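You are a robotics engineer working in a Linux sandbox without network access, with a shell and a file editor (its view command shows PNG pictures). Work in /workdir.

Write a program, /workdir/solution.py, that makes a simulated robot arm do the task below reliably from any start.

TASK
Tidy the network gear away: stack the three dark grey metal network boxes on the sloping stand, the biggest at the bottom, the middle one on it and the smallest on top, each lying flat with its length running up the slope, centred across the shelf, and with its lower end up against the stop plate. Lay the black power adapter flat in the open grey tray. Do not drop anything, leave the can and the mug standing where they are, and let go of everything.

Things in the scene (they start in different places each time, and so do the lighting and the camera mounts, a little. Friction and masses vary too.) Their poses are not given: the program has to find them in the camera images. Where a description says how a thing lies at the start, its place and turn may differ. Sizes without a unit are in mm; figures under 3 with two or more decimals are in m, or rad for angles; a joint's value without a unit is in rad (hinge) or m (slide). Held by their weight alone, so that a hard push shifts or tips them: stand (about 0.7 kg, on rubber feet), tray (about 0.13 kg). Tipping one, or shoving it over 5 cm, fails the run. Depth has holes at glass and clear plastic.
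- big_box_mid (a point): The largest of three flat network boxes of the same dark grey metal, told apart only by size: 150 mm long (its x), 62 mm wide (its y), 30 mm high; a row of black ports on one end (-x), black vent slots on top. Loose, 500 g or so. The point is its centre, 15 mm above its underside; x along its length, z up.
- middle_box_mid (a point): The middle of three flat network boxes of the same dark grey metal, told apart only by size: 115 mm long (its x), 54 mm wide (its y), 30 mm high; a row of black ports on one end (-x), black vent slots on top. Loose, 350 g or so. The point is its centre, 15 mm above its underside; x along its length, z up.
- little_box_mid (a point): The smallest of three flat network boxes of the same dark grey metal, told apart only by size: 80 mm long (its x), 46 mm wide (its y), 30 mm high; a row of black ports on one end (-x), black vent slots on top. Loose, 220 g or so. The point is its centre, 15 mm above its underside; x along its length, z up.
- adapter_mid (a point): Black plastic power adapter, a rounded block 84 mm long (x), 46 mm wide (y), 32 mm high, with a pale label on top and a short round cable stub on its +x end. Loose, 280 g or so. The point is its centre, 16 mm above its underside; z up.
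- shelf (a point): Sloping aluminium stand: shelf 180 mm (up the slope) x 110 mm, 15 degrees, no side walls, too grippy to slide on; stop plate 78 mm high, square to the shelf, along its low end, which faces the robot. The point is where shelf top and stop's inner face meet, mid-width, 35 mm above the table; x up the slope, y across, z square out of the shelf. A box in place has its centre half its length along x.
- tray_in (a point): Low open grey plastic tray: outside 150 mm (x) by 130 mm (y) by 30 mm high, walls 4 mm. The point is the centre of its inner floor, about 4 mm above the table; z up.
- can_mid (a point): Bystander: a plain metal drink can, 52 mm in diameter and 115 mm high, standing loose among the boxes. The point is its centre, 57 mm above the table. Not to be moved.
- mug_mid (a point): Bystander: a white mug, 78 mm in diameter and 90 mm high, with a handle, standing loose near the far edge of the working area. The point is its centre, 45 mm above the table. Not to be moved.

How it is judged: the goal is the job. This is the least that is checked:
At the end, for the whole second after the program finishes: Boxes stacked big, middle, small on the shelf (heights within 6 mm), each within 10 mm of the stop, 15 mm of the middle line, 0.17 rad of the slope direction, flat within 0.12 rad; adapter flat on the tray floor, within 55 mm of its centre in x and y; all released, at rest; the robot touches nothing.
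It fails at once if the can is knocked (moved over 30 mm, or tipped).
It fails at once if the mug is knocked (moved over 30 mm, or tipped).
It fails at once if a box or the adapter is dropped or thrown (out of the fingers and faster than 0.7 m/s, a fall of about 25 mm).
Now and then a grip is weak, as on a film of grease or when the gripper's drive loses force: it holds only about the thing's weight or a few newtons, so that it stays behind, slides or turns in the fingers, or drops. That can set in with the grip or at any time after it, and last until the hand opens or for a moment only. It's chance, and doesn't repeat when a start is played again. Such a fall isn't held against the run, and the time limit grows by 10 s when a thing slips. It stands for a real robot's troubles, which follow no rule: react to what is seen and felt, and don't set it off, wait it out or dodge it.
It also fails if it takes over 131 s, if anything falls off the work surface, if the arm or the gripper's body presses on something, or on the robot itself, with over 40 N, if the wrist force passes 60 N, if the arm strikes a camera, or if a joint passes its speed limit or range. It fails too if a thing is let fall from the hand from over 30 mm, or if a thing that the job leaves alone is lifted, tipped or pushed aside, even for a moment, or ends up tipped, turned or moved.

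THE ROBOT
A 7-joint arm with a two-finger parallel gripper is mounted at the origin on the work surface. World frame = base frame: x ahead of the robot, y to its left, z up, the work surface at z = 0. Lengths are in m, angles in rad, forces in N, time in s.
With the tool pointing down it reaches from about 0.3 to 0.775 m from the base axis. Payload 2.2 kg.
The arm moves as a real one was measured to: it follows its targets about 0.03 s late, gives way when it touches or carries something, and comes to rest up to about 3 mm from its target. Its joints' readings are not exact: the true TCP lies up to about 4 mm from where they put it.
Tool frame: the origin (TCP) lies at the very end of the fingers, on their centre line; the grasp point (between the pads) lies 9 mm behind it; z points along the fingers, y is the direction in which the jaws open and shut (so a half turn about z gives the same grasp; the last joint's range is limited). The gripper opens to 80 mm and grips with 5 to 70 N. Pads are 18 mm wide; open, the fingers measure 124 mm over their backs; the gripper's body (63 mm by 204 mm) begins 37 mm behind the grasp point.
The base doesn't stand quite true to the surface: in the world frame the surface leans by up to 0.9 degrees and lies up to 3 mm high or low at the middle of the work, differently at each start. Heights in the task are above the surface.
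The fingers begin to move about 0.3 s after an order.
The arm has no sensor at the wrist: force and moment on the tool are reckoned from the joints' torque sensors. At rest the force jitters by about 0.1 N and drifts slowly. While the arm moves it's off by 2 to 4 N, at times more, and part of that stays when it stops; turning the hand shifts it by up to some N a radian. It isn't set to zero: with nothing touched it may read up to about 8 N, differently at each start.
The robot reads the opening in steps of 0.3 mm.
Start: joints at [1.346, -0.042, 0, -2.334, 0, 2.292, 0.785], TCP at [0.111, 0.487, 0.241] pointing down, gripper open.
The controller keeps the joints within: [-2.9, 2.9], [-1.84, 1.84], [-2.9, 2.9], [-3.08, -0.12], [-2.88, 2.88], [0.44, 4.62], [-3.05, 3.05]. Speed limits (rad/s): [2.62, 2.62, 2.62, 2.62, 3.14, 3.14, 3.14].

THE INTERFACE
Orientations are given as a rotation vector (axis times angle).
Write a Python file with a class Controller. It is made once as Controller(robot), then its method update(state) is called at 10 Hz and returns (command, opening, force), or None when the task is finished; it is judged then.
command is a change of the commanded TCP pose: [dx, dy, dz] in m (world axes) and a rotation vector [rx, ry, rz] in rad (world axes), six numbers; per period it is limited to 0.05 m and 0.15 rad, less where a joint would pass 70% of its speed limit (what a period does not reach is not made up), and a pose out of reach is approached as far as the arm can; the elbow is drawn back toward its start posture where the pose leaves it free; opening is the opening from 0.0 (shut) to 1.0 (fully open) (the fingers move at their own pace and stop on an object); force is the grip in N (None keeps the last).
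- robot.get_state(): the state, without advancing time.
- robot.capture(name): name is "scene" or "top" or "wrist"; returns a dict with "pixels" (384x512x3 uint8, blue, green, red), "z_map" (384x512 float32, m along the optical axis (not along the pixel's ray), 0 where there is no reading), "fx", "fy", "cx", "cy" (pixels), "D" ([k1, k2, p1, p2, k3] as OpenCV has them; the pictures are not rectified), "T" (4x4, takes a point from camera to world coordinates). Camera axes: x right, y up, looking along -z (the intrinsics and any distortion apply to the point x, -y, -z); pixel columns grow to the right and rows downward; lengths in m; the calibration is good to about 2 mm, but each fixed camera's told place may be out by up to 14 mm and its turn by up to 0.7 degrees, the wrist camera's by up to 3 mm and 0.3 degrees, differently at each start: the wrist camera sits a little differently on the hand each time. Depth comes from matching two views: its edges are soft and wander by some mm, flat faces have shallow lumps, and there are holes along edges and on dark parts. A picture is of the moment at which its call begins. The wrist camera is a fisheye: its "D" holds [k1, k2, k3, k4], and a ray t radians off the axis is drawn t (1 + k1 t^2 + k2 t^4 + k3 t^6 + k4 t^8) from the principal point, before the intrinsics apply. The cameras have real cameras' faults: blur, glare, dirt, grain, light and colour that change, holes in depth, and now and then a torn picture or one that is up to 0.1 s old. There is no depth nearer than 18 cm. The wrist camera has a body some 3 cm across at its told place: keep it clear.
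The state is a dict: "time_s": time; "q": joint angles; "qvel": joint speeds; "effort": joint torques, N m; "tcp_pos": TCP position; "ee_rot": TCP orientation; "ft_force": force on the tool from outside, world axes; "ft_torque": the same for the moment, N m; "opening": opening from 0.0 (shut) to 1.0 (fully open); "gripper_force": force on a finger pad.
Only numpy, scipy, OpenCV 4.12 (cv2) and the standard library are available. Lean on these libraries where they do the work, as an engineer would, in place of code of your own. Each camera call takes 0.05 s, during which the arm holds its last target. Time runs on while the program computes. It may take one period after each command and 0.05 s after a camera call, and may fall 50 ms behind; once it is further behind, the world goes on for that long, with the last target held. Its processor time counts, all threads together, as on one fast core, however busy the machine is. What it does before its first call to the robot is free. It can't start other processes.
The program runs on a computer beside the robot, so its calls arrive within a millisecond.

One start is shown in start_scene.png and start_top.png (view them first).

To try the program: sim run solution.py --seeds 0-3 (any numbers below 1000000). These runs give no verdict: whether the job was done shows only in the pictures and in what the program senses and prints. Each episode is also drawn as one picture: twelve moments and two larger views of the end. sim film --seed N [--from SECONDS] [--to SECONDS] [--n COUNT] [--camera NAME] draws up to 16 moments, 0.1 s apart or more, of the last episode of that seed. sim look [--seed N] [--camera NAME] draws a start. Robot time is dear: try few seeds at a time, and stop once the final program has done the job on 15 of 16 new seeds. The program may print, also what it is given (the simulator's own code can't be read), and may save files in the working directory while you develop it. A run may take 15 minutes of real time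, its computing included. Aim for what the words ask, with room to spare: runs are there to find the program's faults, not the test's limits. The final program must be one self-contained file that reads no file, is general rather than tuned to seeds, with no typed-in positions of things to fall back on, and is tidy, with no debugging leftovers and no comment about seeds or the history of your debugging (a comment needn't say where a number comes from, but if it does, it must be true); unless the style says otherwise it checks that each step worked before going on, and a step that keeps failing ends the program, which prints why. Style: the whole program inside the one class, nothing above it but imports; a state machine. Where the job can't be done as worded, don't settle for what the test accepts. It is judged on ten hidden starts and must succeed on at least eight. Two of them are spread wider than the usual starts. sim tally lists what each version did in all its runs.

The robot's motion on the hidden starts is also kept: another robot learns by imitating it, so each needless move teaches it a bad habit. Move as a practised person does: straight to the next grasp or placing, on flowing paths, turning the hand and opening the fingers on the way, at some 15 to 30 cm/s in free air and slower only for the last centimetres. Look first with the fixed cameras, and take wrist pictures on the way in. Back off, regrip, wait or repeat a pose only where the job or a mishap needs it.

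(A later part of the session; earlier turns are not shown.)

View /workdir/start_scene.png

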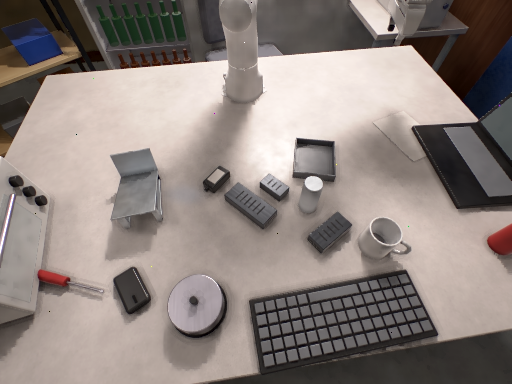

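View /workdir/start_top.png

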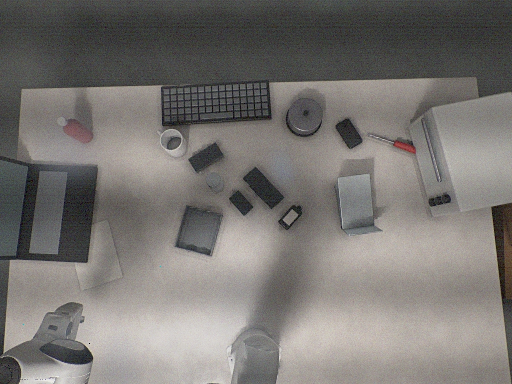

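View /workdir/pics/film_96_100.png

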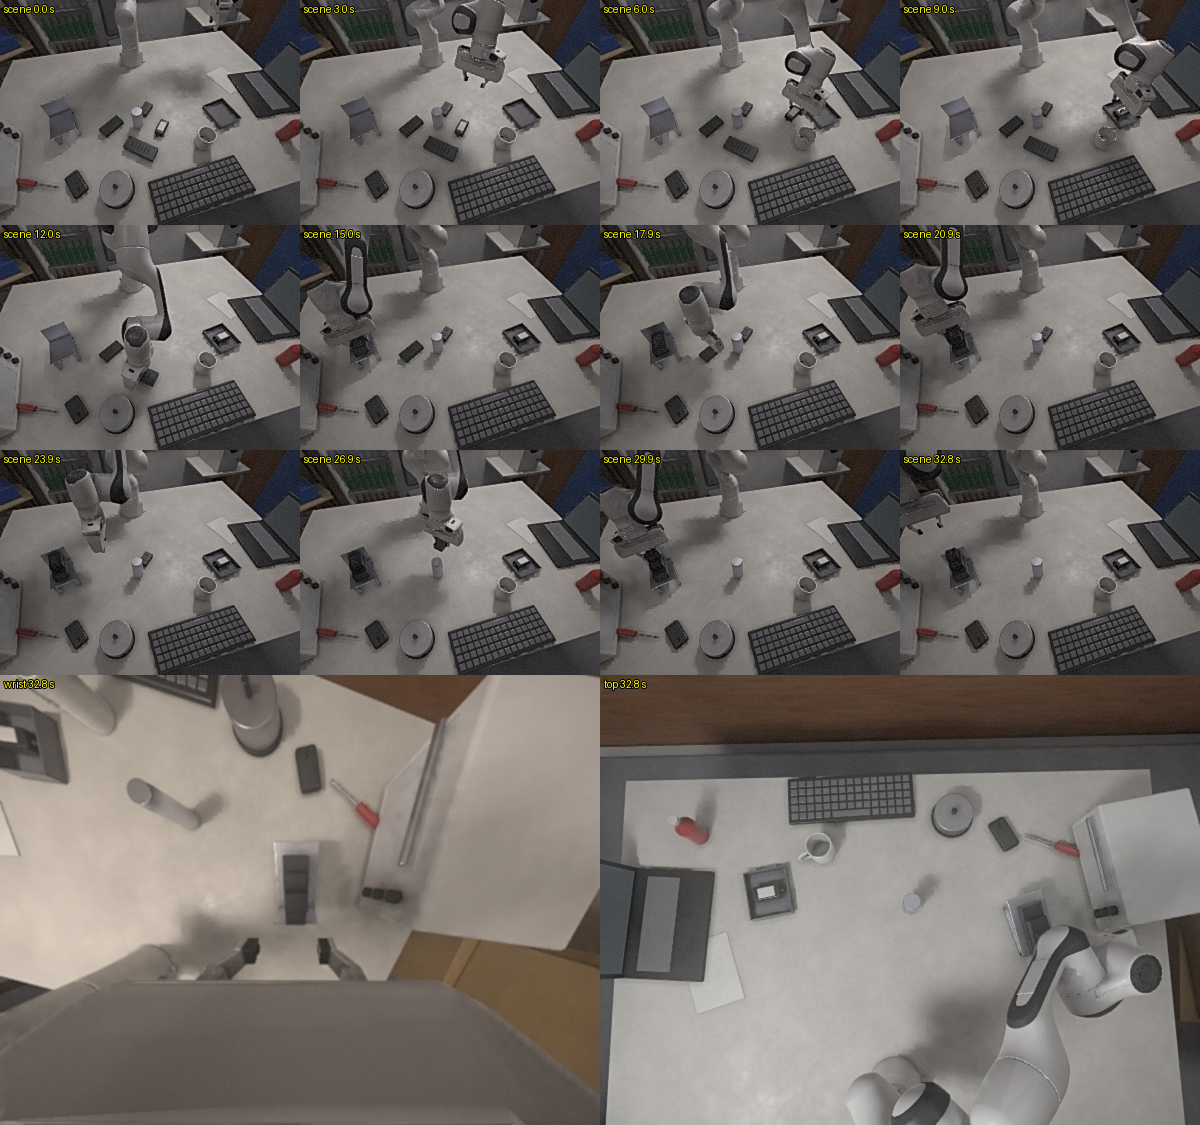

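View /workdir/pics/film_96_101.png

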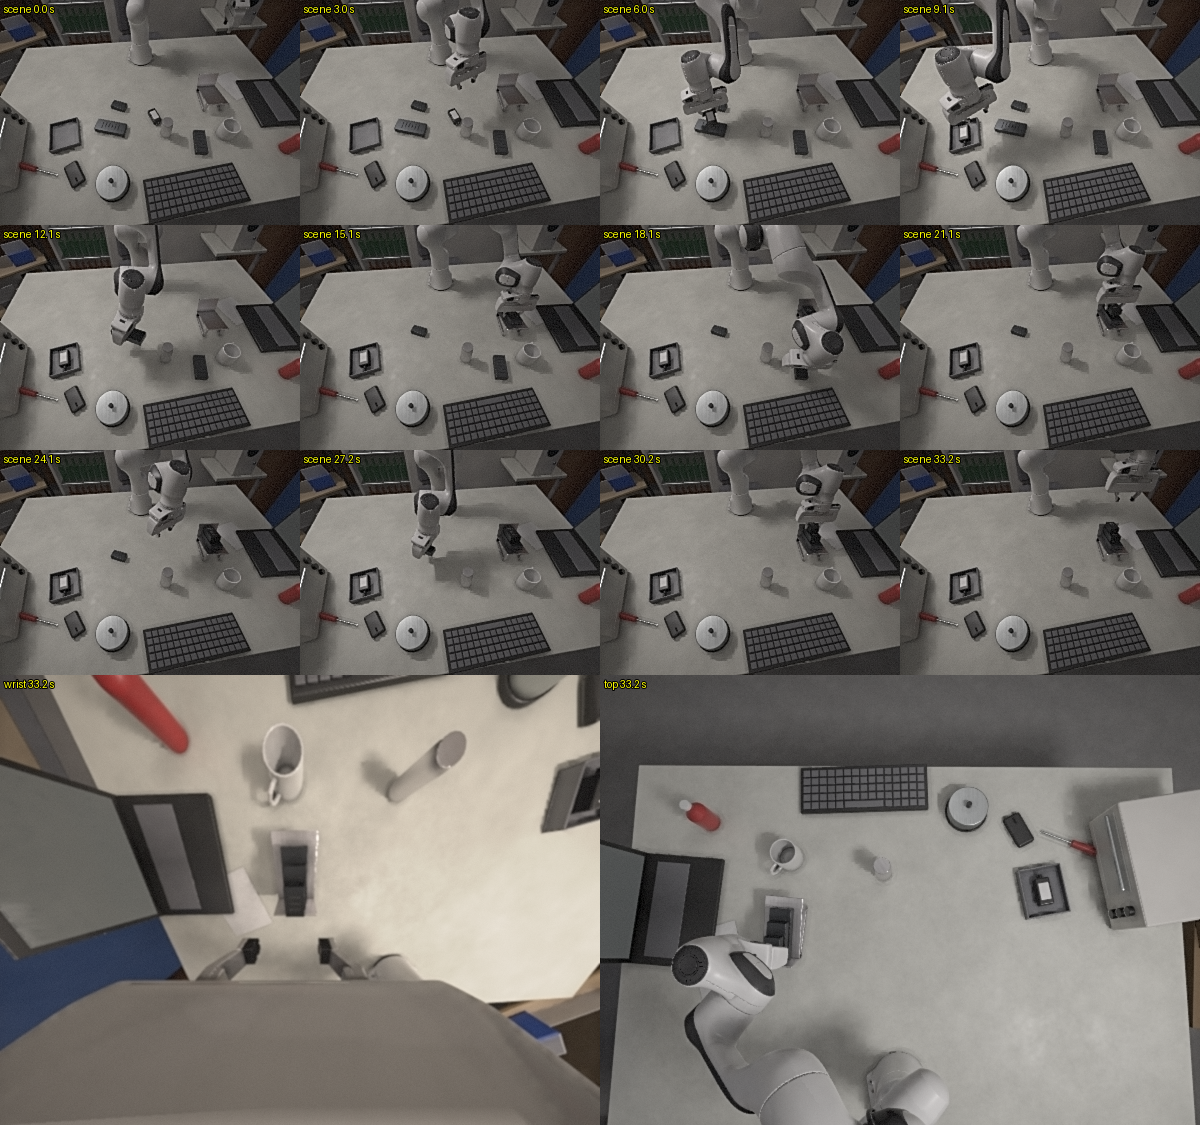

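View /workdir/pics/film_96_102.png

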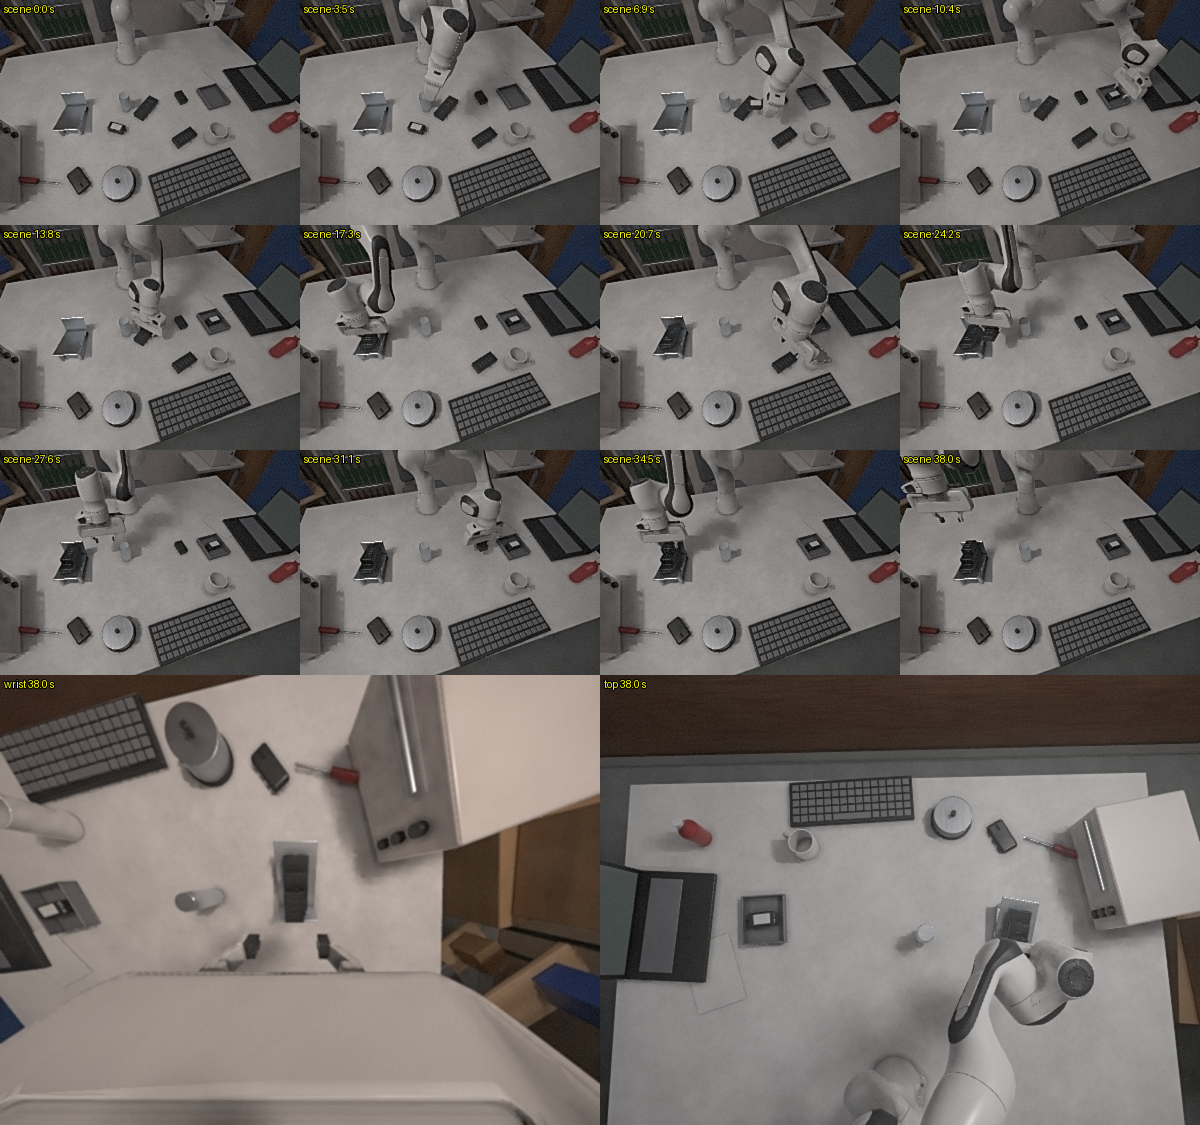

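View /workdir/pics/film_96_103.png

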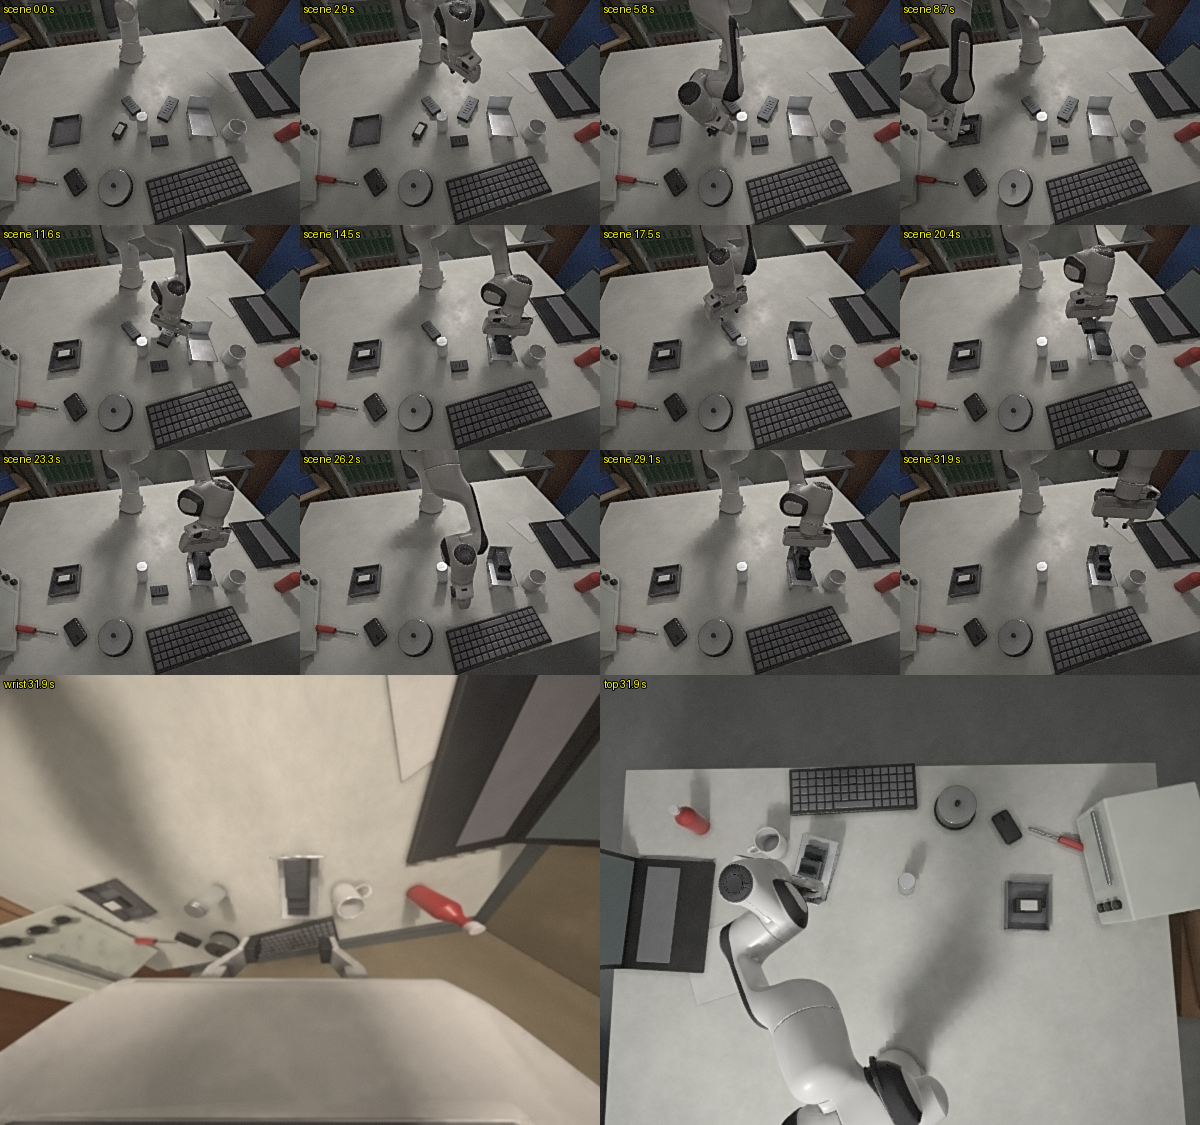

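```bash
cd /workdir && sim run solution.py --seeds 104-109; sim tally | tail -8
```

```text
seed 104: ran (33.07 s, 0.68 s of it while the program computed)
  peaks (forces smoothed over 0.04 s; joint_speed as a share of its limit): {'wrist_N': 9.05, 'joint_speed': 0.39}
seed 105: ran (35.88 s, 0.63 s of it while the program computed)
  peaks (forces smoothed over 0.04 s; joint_speed as a share of its limit): {'wrist_N': 8.41, 'joint_speed': 0.47}
  printed:
    the big box slipped out
seed 106: ran (29.31 s, 0.46 s of it while the program computed)
  peaks (forces smoothed over 0.04 s; joint_speed as a share of its limit): {'wrist_N': 11.18, 'joint_speed': 0.37}
seed 107: ran (33.7 s, 0.6 s of it while the program computed)
  peaks (forces smoothed over 0.04 s; joint_speed as a share of its limit): {'wrist_N': 7.25, 'joint_speed': 0.35}
seed 108: ran (36.12 s, 0.72 s of it while the program computed)
  peaks (forces smoothed over 0.04 s; joint_speed as a share of its limit): {'wrist_N': 7.88, 'joint_speed': 0.42}
seed 109: ran (32.79 s, 0.84 s of it while the program computed)
  peaks (forces smoothed over 0.04 s; joint_speed as a share of its limit): {'wrist_N': 9.56, 'joint_speed': 0.35}
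seed 104 drawn, picture: /workdir/pics/film_102_104.png
seed 105 drawn, picture: /workdir/pics/film_102_105.png
seed 106 drawn, picture: /workdir/pics/film_102_106.png
seed 107 drawn, picture: /workdir/pics/film_102_107.png
seed 108 drawn, picture: /workdir/pics/film_102_108.png
seed 109 drawn, picture: /workdir/pics/film_102_109.png
6 run
version 13, dev.py: 1 runs, on seeds 21; peak wrist force 8 N, highest fall 0 mm, largest shift of a thing to be left alone 0 mm
version 14, dev.py: 1 runs, on seeds 23; peak wrist force 8 N, highest fall 0 mm, largest shift of a thing to be left alone 0 mm
version 15, dev.py: 1 runs, on seeds 31; peak wrist force 8 N, highest fall 0 mm, largest shift of a thing to be left alone 0 mm
version 16, dev.py: 1 runs, on seeds 29; peak wrist force 11 N, highest fall 0 mm, largest shift of a thing to be left alone 0 mm
version 17, dev.py: 1 runs, on seeds 20; peak wrist force 9 N, highest fall 0 mm, largest shift of a thing to be left alone 0 mm
version 18, dev.py: 1 runs, on seeds 9; peak wrist force 8 N, highest fall 0 mm, largest shift of a thing to be left alone 0 mm
version 19, dev.py: 1 runs, on seeds 25; peak wrist force 22 N, highest fall 4 mm, largest shift of a thing to be left alone 0 mm
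version 20, solution.py as it stands: 10 runs, on seeds 100-109; peak wrist force 11 N, highest fall 0 mm, largest shift of a thing to be left alone 0 mm
```

```bash
cd /workdir && cat > ends.py <<'E'
import sys,glob,cv2,numpy as np
rows=[]
for s in sys.argv[1:]:
    im=cv2.imread(sorted(glob.glob(f'pics/film_*_{s}.png'))[-1])
    a=cv2.resize(im[50:200,20:280],None,fx=2,fy=2,interpolation=cv2.INTER_CUBIC);b=cv2.resize(im[500:650,920:1180],None,fx=2,fy=2,interpolation=cv2.INTER_CUBIC)
    w=cv2.resize(im[800:950,225:375],None,fx=2,fy=2,interpolation=cv2.INTER_CUBIC)
    r=np.hstack([a,b,w,im[740:1040,700:1130]]);cv2.putText(r,s,(5,25),0,.9,(0,255,255),2);rows.append(r)
cv2.imwrite('pics/ends.png',np.vstack(rows))
E
python3 ends.py 104 106 107 108 109
```

View /workdir/pics/ends.png

View /workdir/pics/film_102_105.png

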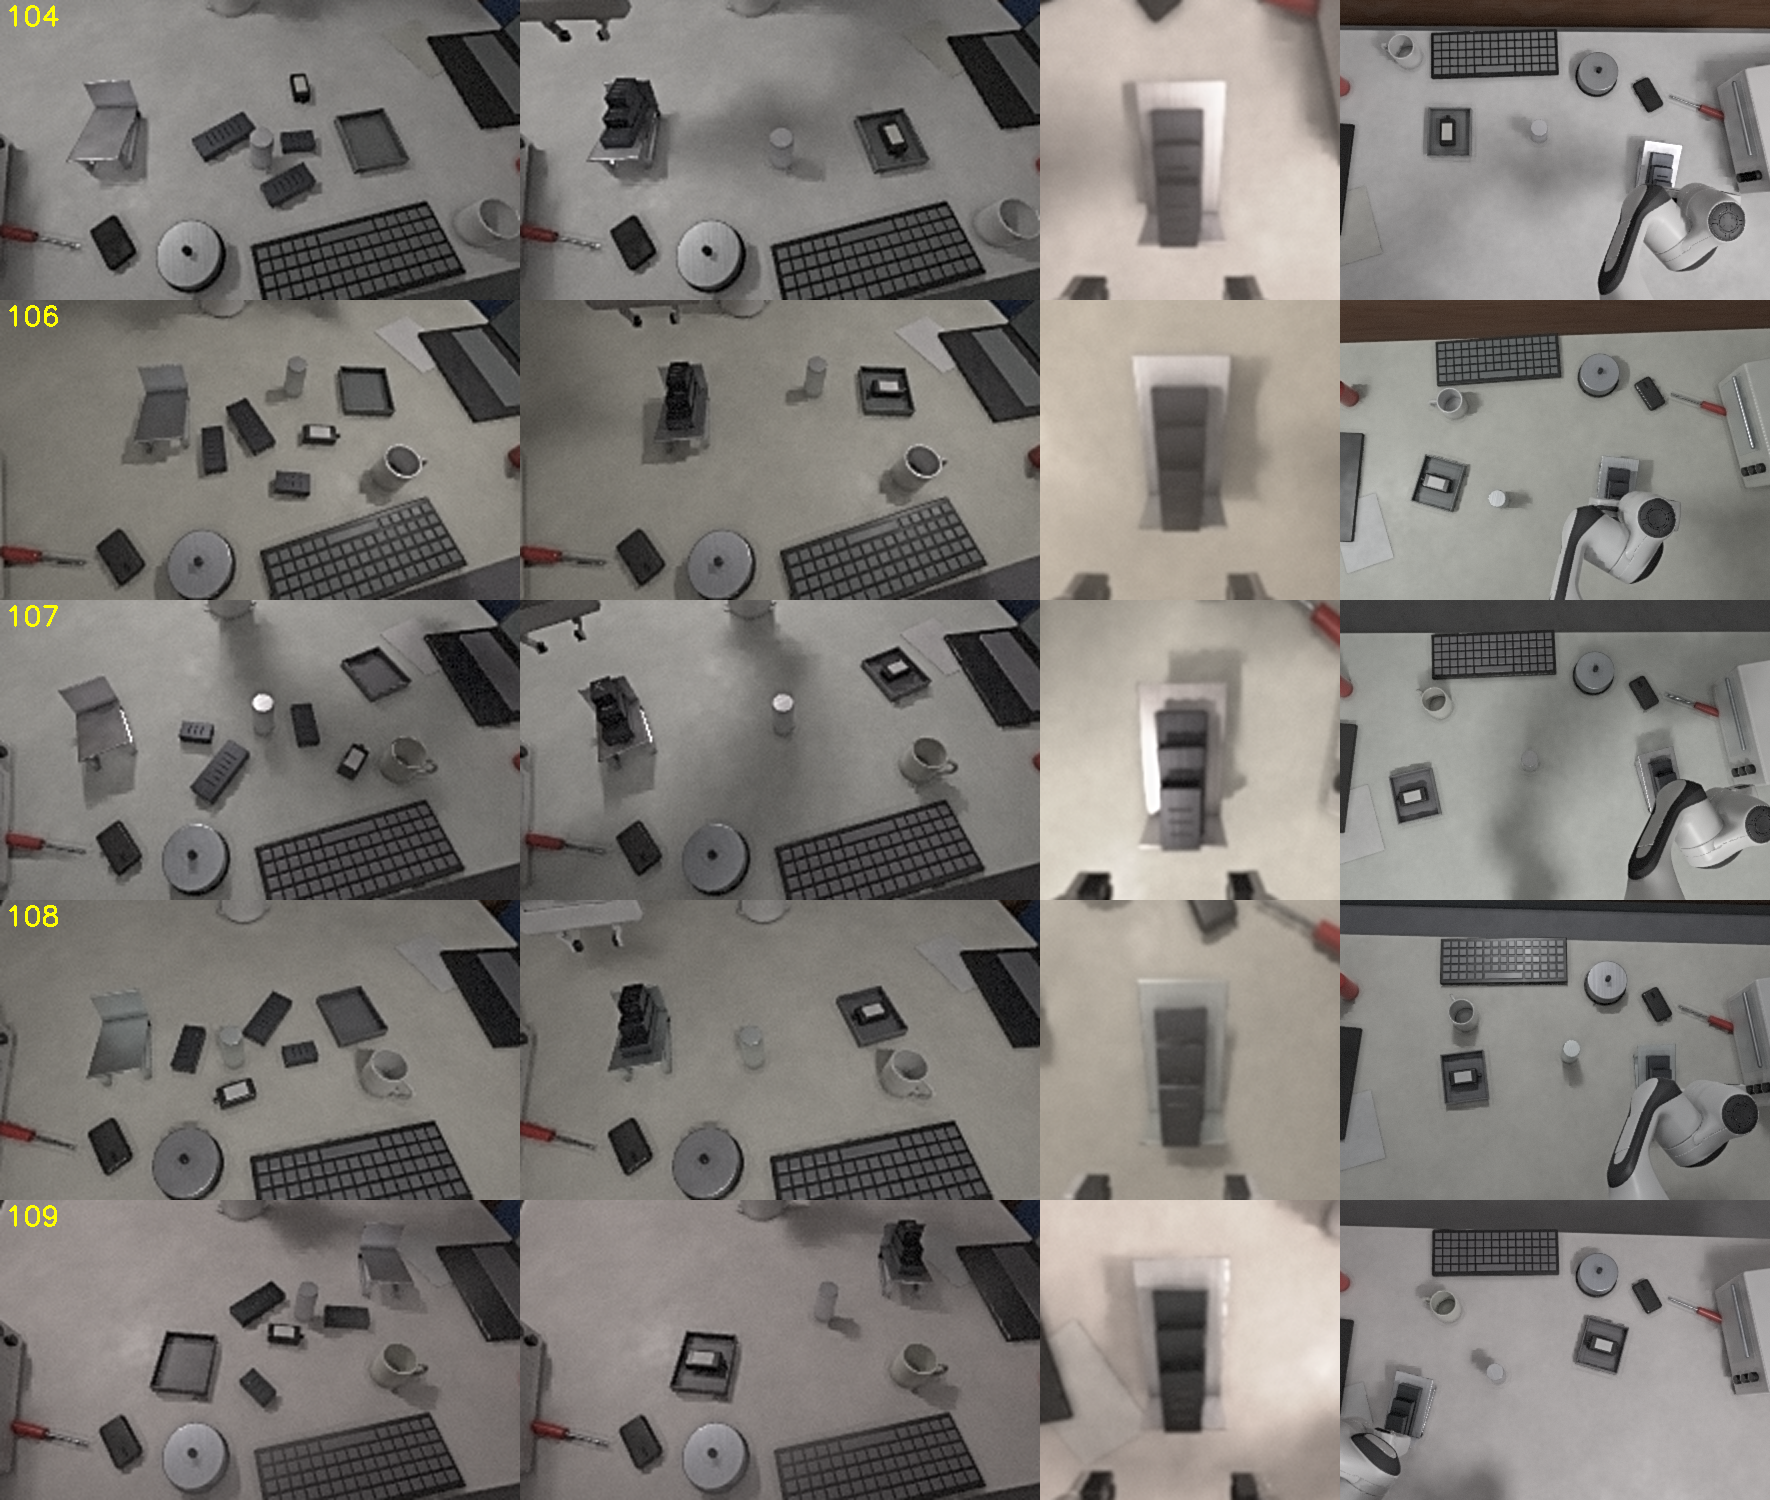

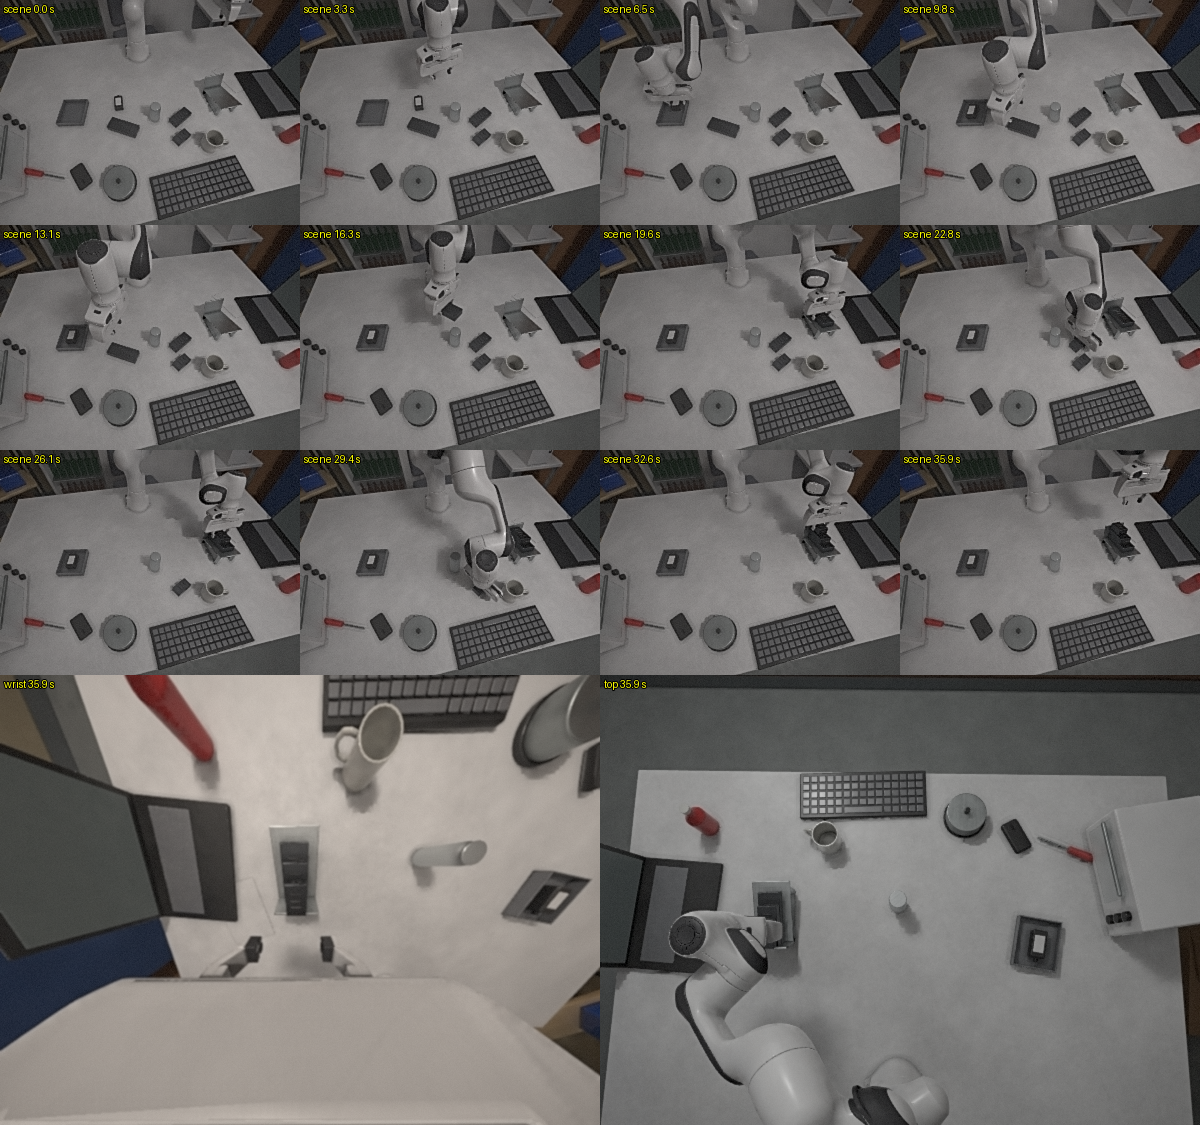

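```bash
cd /workdir && sim run solution.py --seeds 110-115; sim tally; python3 ends.py 110 111 112 113 114 115
```

View /workdir/pics/ends.png

```text
seed 110: ran (39.68 s, 0.57 s of it while the program computed)
  peaks (forces smoothed over 0.04 s; joint_speed as a share of its limit): {'wrist_N': 7.81, 'joint_speed': 0.56}
  printed:
    the adapter slipped out
seed 111: ran (32.12 s, 0.72 s of it while the program computed)
  peaks (forces smoothed over 0.04 s; joint_speed as a share of its limit): {'wrist_N': 8.11, 'joint_speed': 0.6}
seed 112: ran (32.04 s, 0.54 s of it while the program computed)
  peaks (forces smoothed over 0.04 s; joint_speed as a share of its limit): {'wrist_N': 8.49, 'joint_speed': 0.6}
seed 113: ran (37.94 s, 0.59 s of it while the program computed)
  peaks (forces smoothed over 0.04 s; joint_speed as a share of its limit): {'wrist_N': 7.87, 'joint_speed': 0.53}
  printed:
    the middle box slipped out
seed 114: ran (31.14 s, 0.44 s of it while the program computed)
  peaks (forces smoothed over 0.04 s; joint_speed as a share of its limit): {'wrist_N': 8.93, 'joint_speed': 0.56}
seed 115: ran (34.62 s, 0.72 s of it while the program computed)
  peaks (forces smoothed over 0.04 s; joint_speed as a share of its limit): {'wrist_N': 8.44, 'joint_speed': 0.35}
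seed 110 drawn, picture: /workdir/pics/film_108_110.png
seed 111 drawn, picture: /workdir/pics/film_108_111.png
seed 112 drawn, picture: /workdir/pics/film_108_112.png
seed 113 drawn, picture: /workdir/pics/film_108_113.png
seed 114 drawn, picture: /workdir/pics/film_108_114.png
seed 115 drawn, picture: /workdir/pics/film_108_115.png
6 run
versions 1-8: 64 runs
version 9, dev.py: 1 runs, on seeds 19; peak wrist force 7 N, highest fall 0 mm, largest shift of a thing to be left alone 0 mm
version 10, dev.py: 6 runs, on seeds 0-3,7,19; peak wrist force 9 N, highest fall 2 mm, largest shift of a thing to be left alone 0 mm
version 11, dev.py: 13 runs, on seeds 7,20-31; peak wrist force 10 N, highest fall 0 mm, largest shift of a thing to be left alone 0 mm
version 12, dev.py: 1 runs, on seeds 13; peak wrist force 8 N, highest fall 0 mm, largest shift of a thing to be left alone 0 mm
version 13, dev.py: 1 runs, on seeds 21; peak wrist force 8 N, highest fall 0 mm, largest shift of a thing to be left alone 0 mm
version 14, dev.py: 1 runs, on seeds 23; peak wrist force 8 N, highest fall 0 mm, largest shift of a thing to be left alone 0 mm
version 15, dev.py: 1 runs, on seeds 31; peak wrist force 8 N, highest fall 0 mm, largest shift of a thing to be left alone 0 mm
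version 16, dev.py: 1 runs, on seeds 29; peak wrist force 11 N, highest fall 0 mm, largest shift of a thing to be left alone 0 mm
version 17, dev.py: 1 runs, on seeds 20; peak wrist force 9 N, highest fall 0 mm, largest shift of a thing to be left alone 0 mm
version 18, dev.py: 1 runs, on seeds 9; peak wrist force 8 N, highest fall 0 mm, largest shift of a thing to be left alone 0 mm
version 19, dev.py: 1 runs, on seeds 25; peak wrist force 22 N, highest fall 4 mm, largest shift of a thing to be left alone 0 mm
version 20, solution.py as it stands: 16 runs, on seeds 100-115; peak wrist force 11 N, highest fall 0 mm, largest shift of a thing to be left alone 0 mm
```

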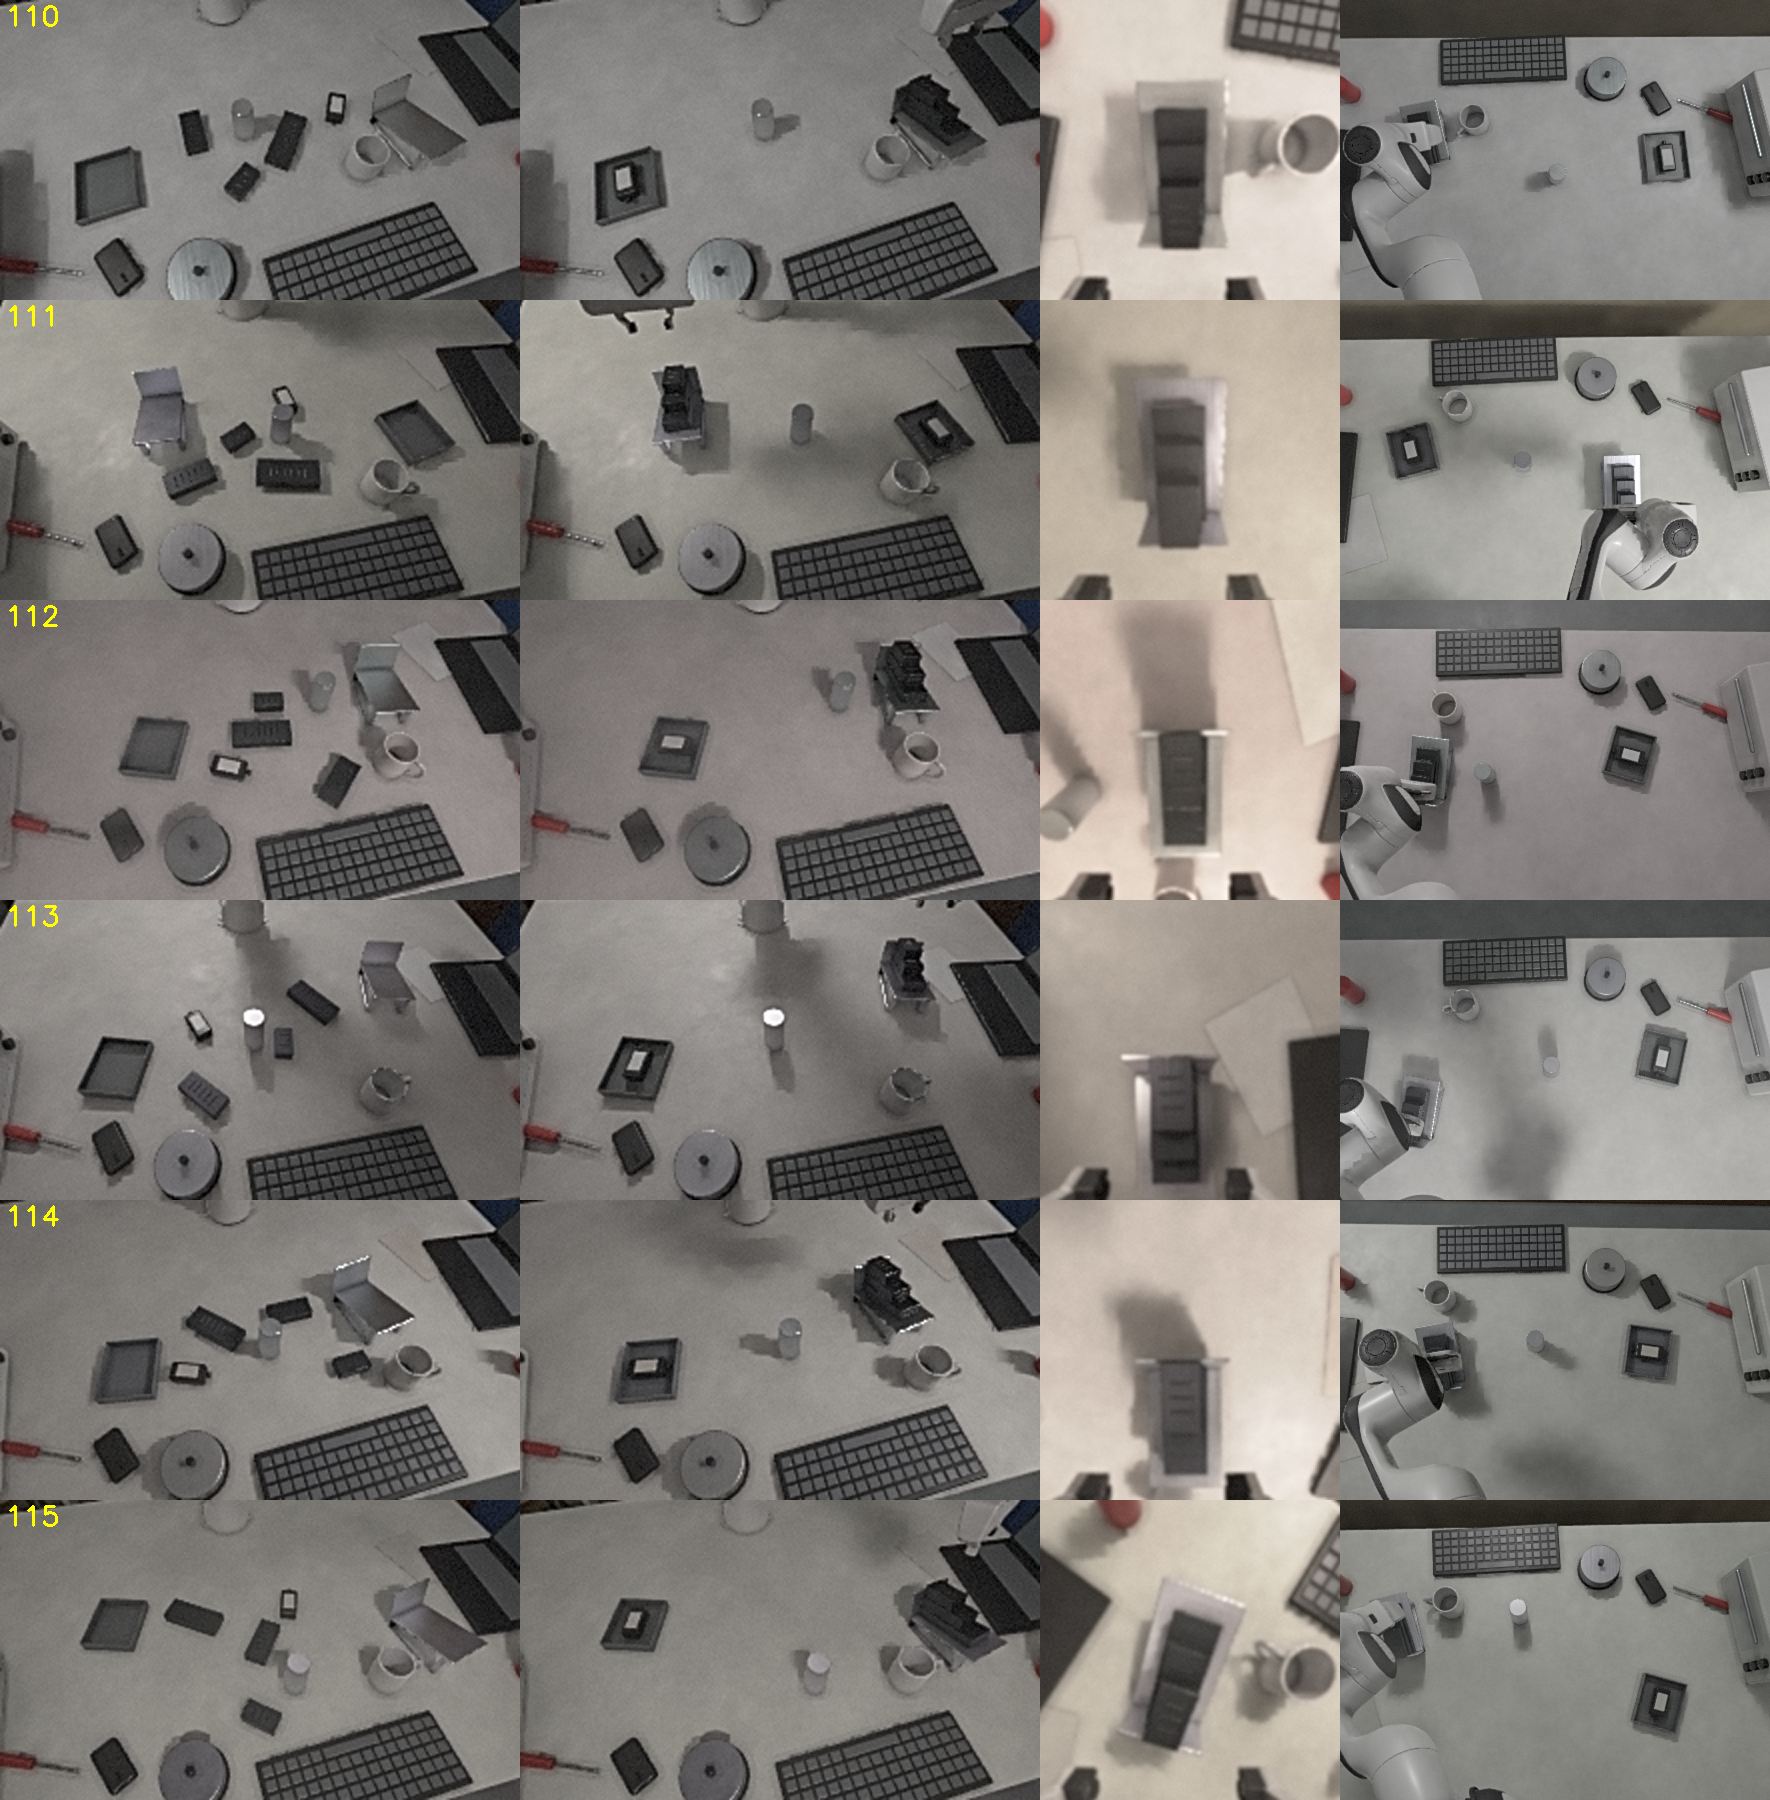

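```bash
cd /workdir && a=$(sim film --seed 110 --from 2.5 --to 8 --n 12 | grep -o '/workdir/[^ ]*png'); b=$(sim film --seed 113 --from 17.5 --to 25 --n 12| grep -o '/workdir/[^ ]*png'); python3 -c "
import cv2,numpy as np
cv2.imwrite('pics/a.png',np.vstack([cv2.imread('$a'),cv2.imread('$b')]))"; cmp solution.py keep.py && echo same; grep -n -i "seed\|open(\|pickle\|debug\|todo" solution.py; grep -n "^[a-zA-Z]" solution.py; wc -l solution.py
```

View /workdir/pics/a.png

```text
same
189:    def _reopen(self):
1:from collections import deque
2:from itertools import combinations, product
3:from types import SimpleNamespace
5:import cv2
6:import numpy as np
7:from scipy import ndimage
8:from scipy.interpolate import BSpline, make_interp_spline
9:from scipy.optimize import least_squares
10:from scipy.spatial.transform import Rotation
11:from scipy.special import expit
14:class Controller:
1549 solution.py
```

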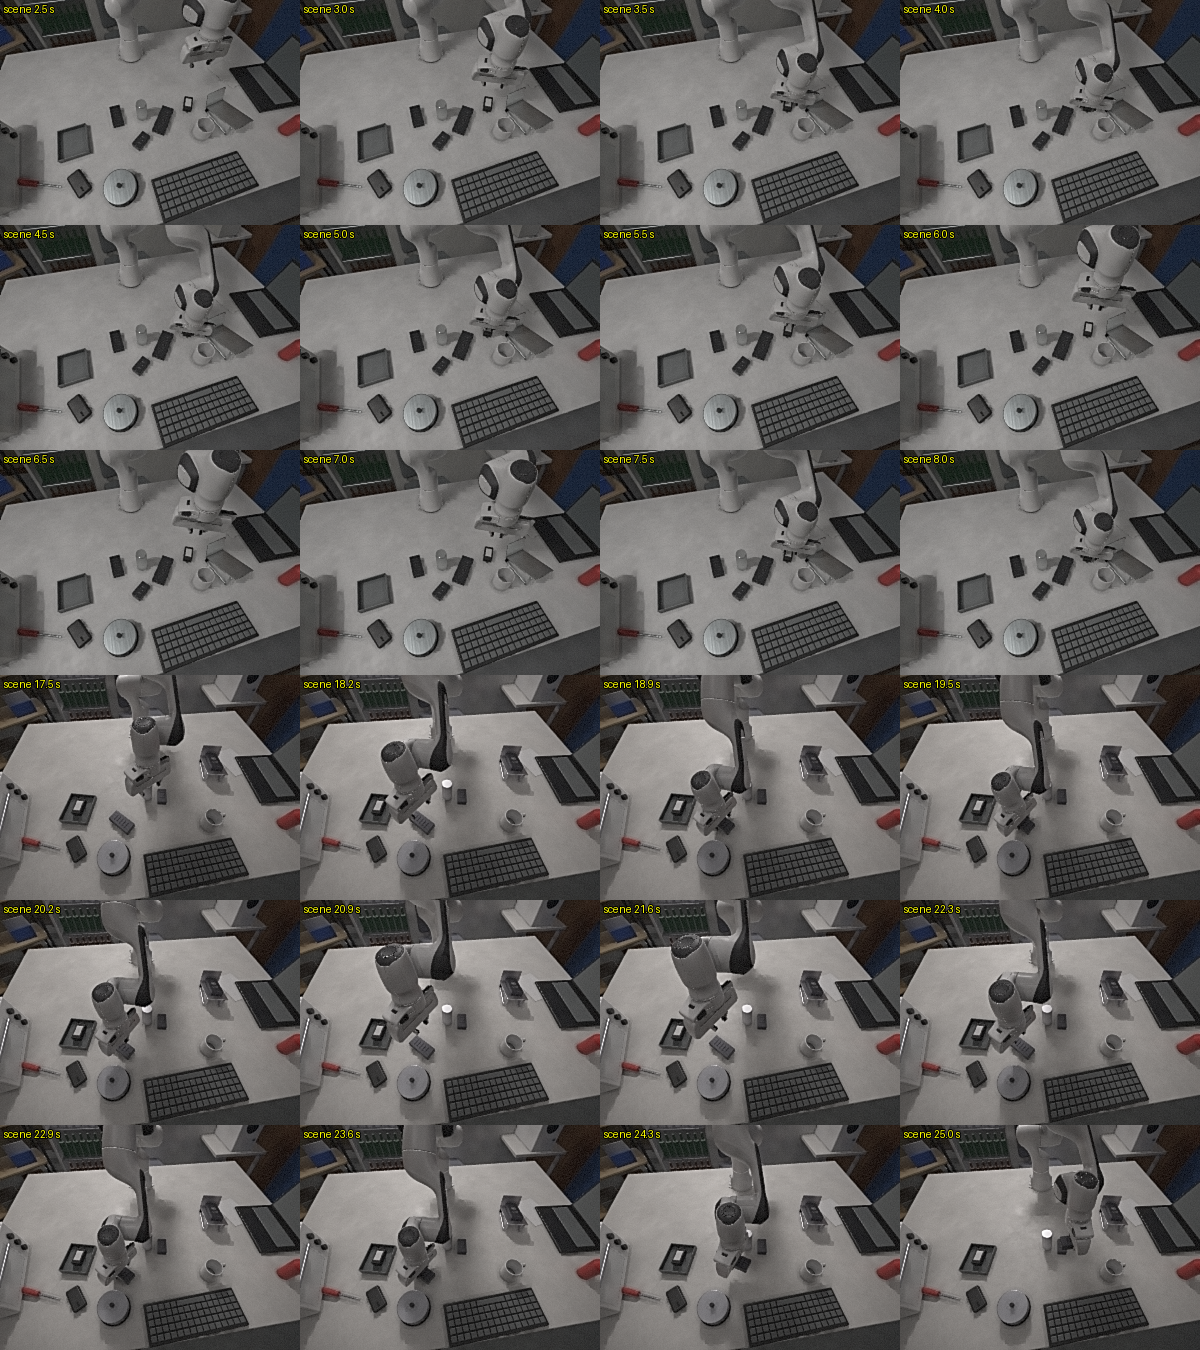

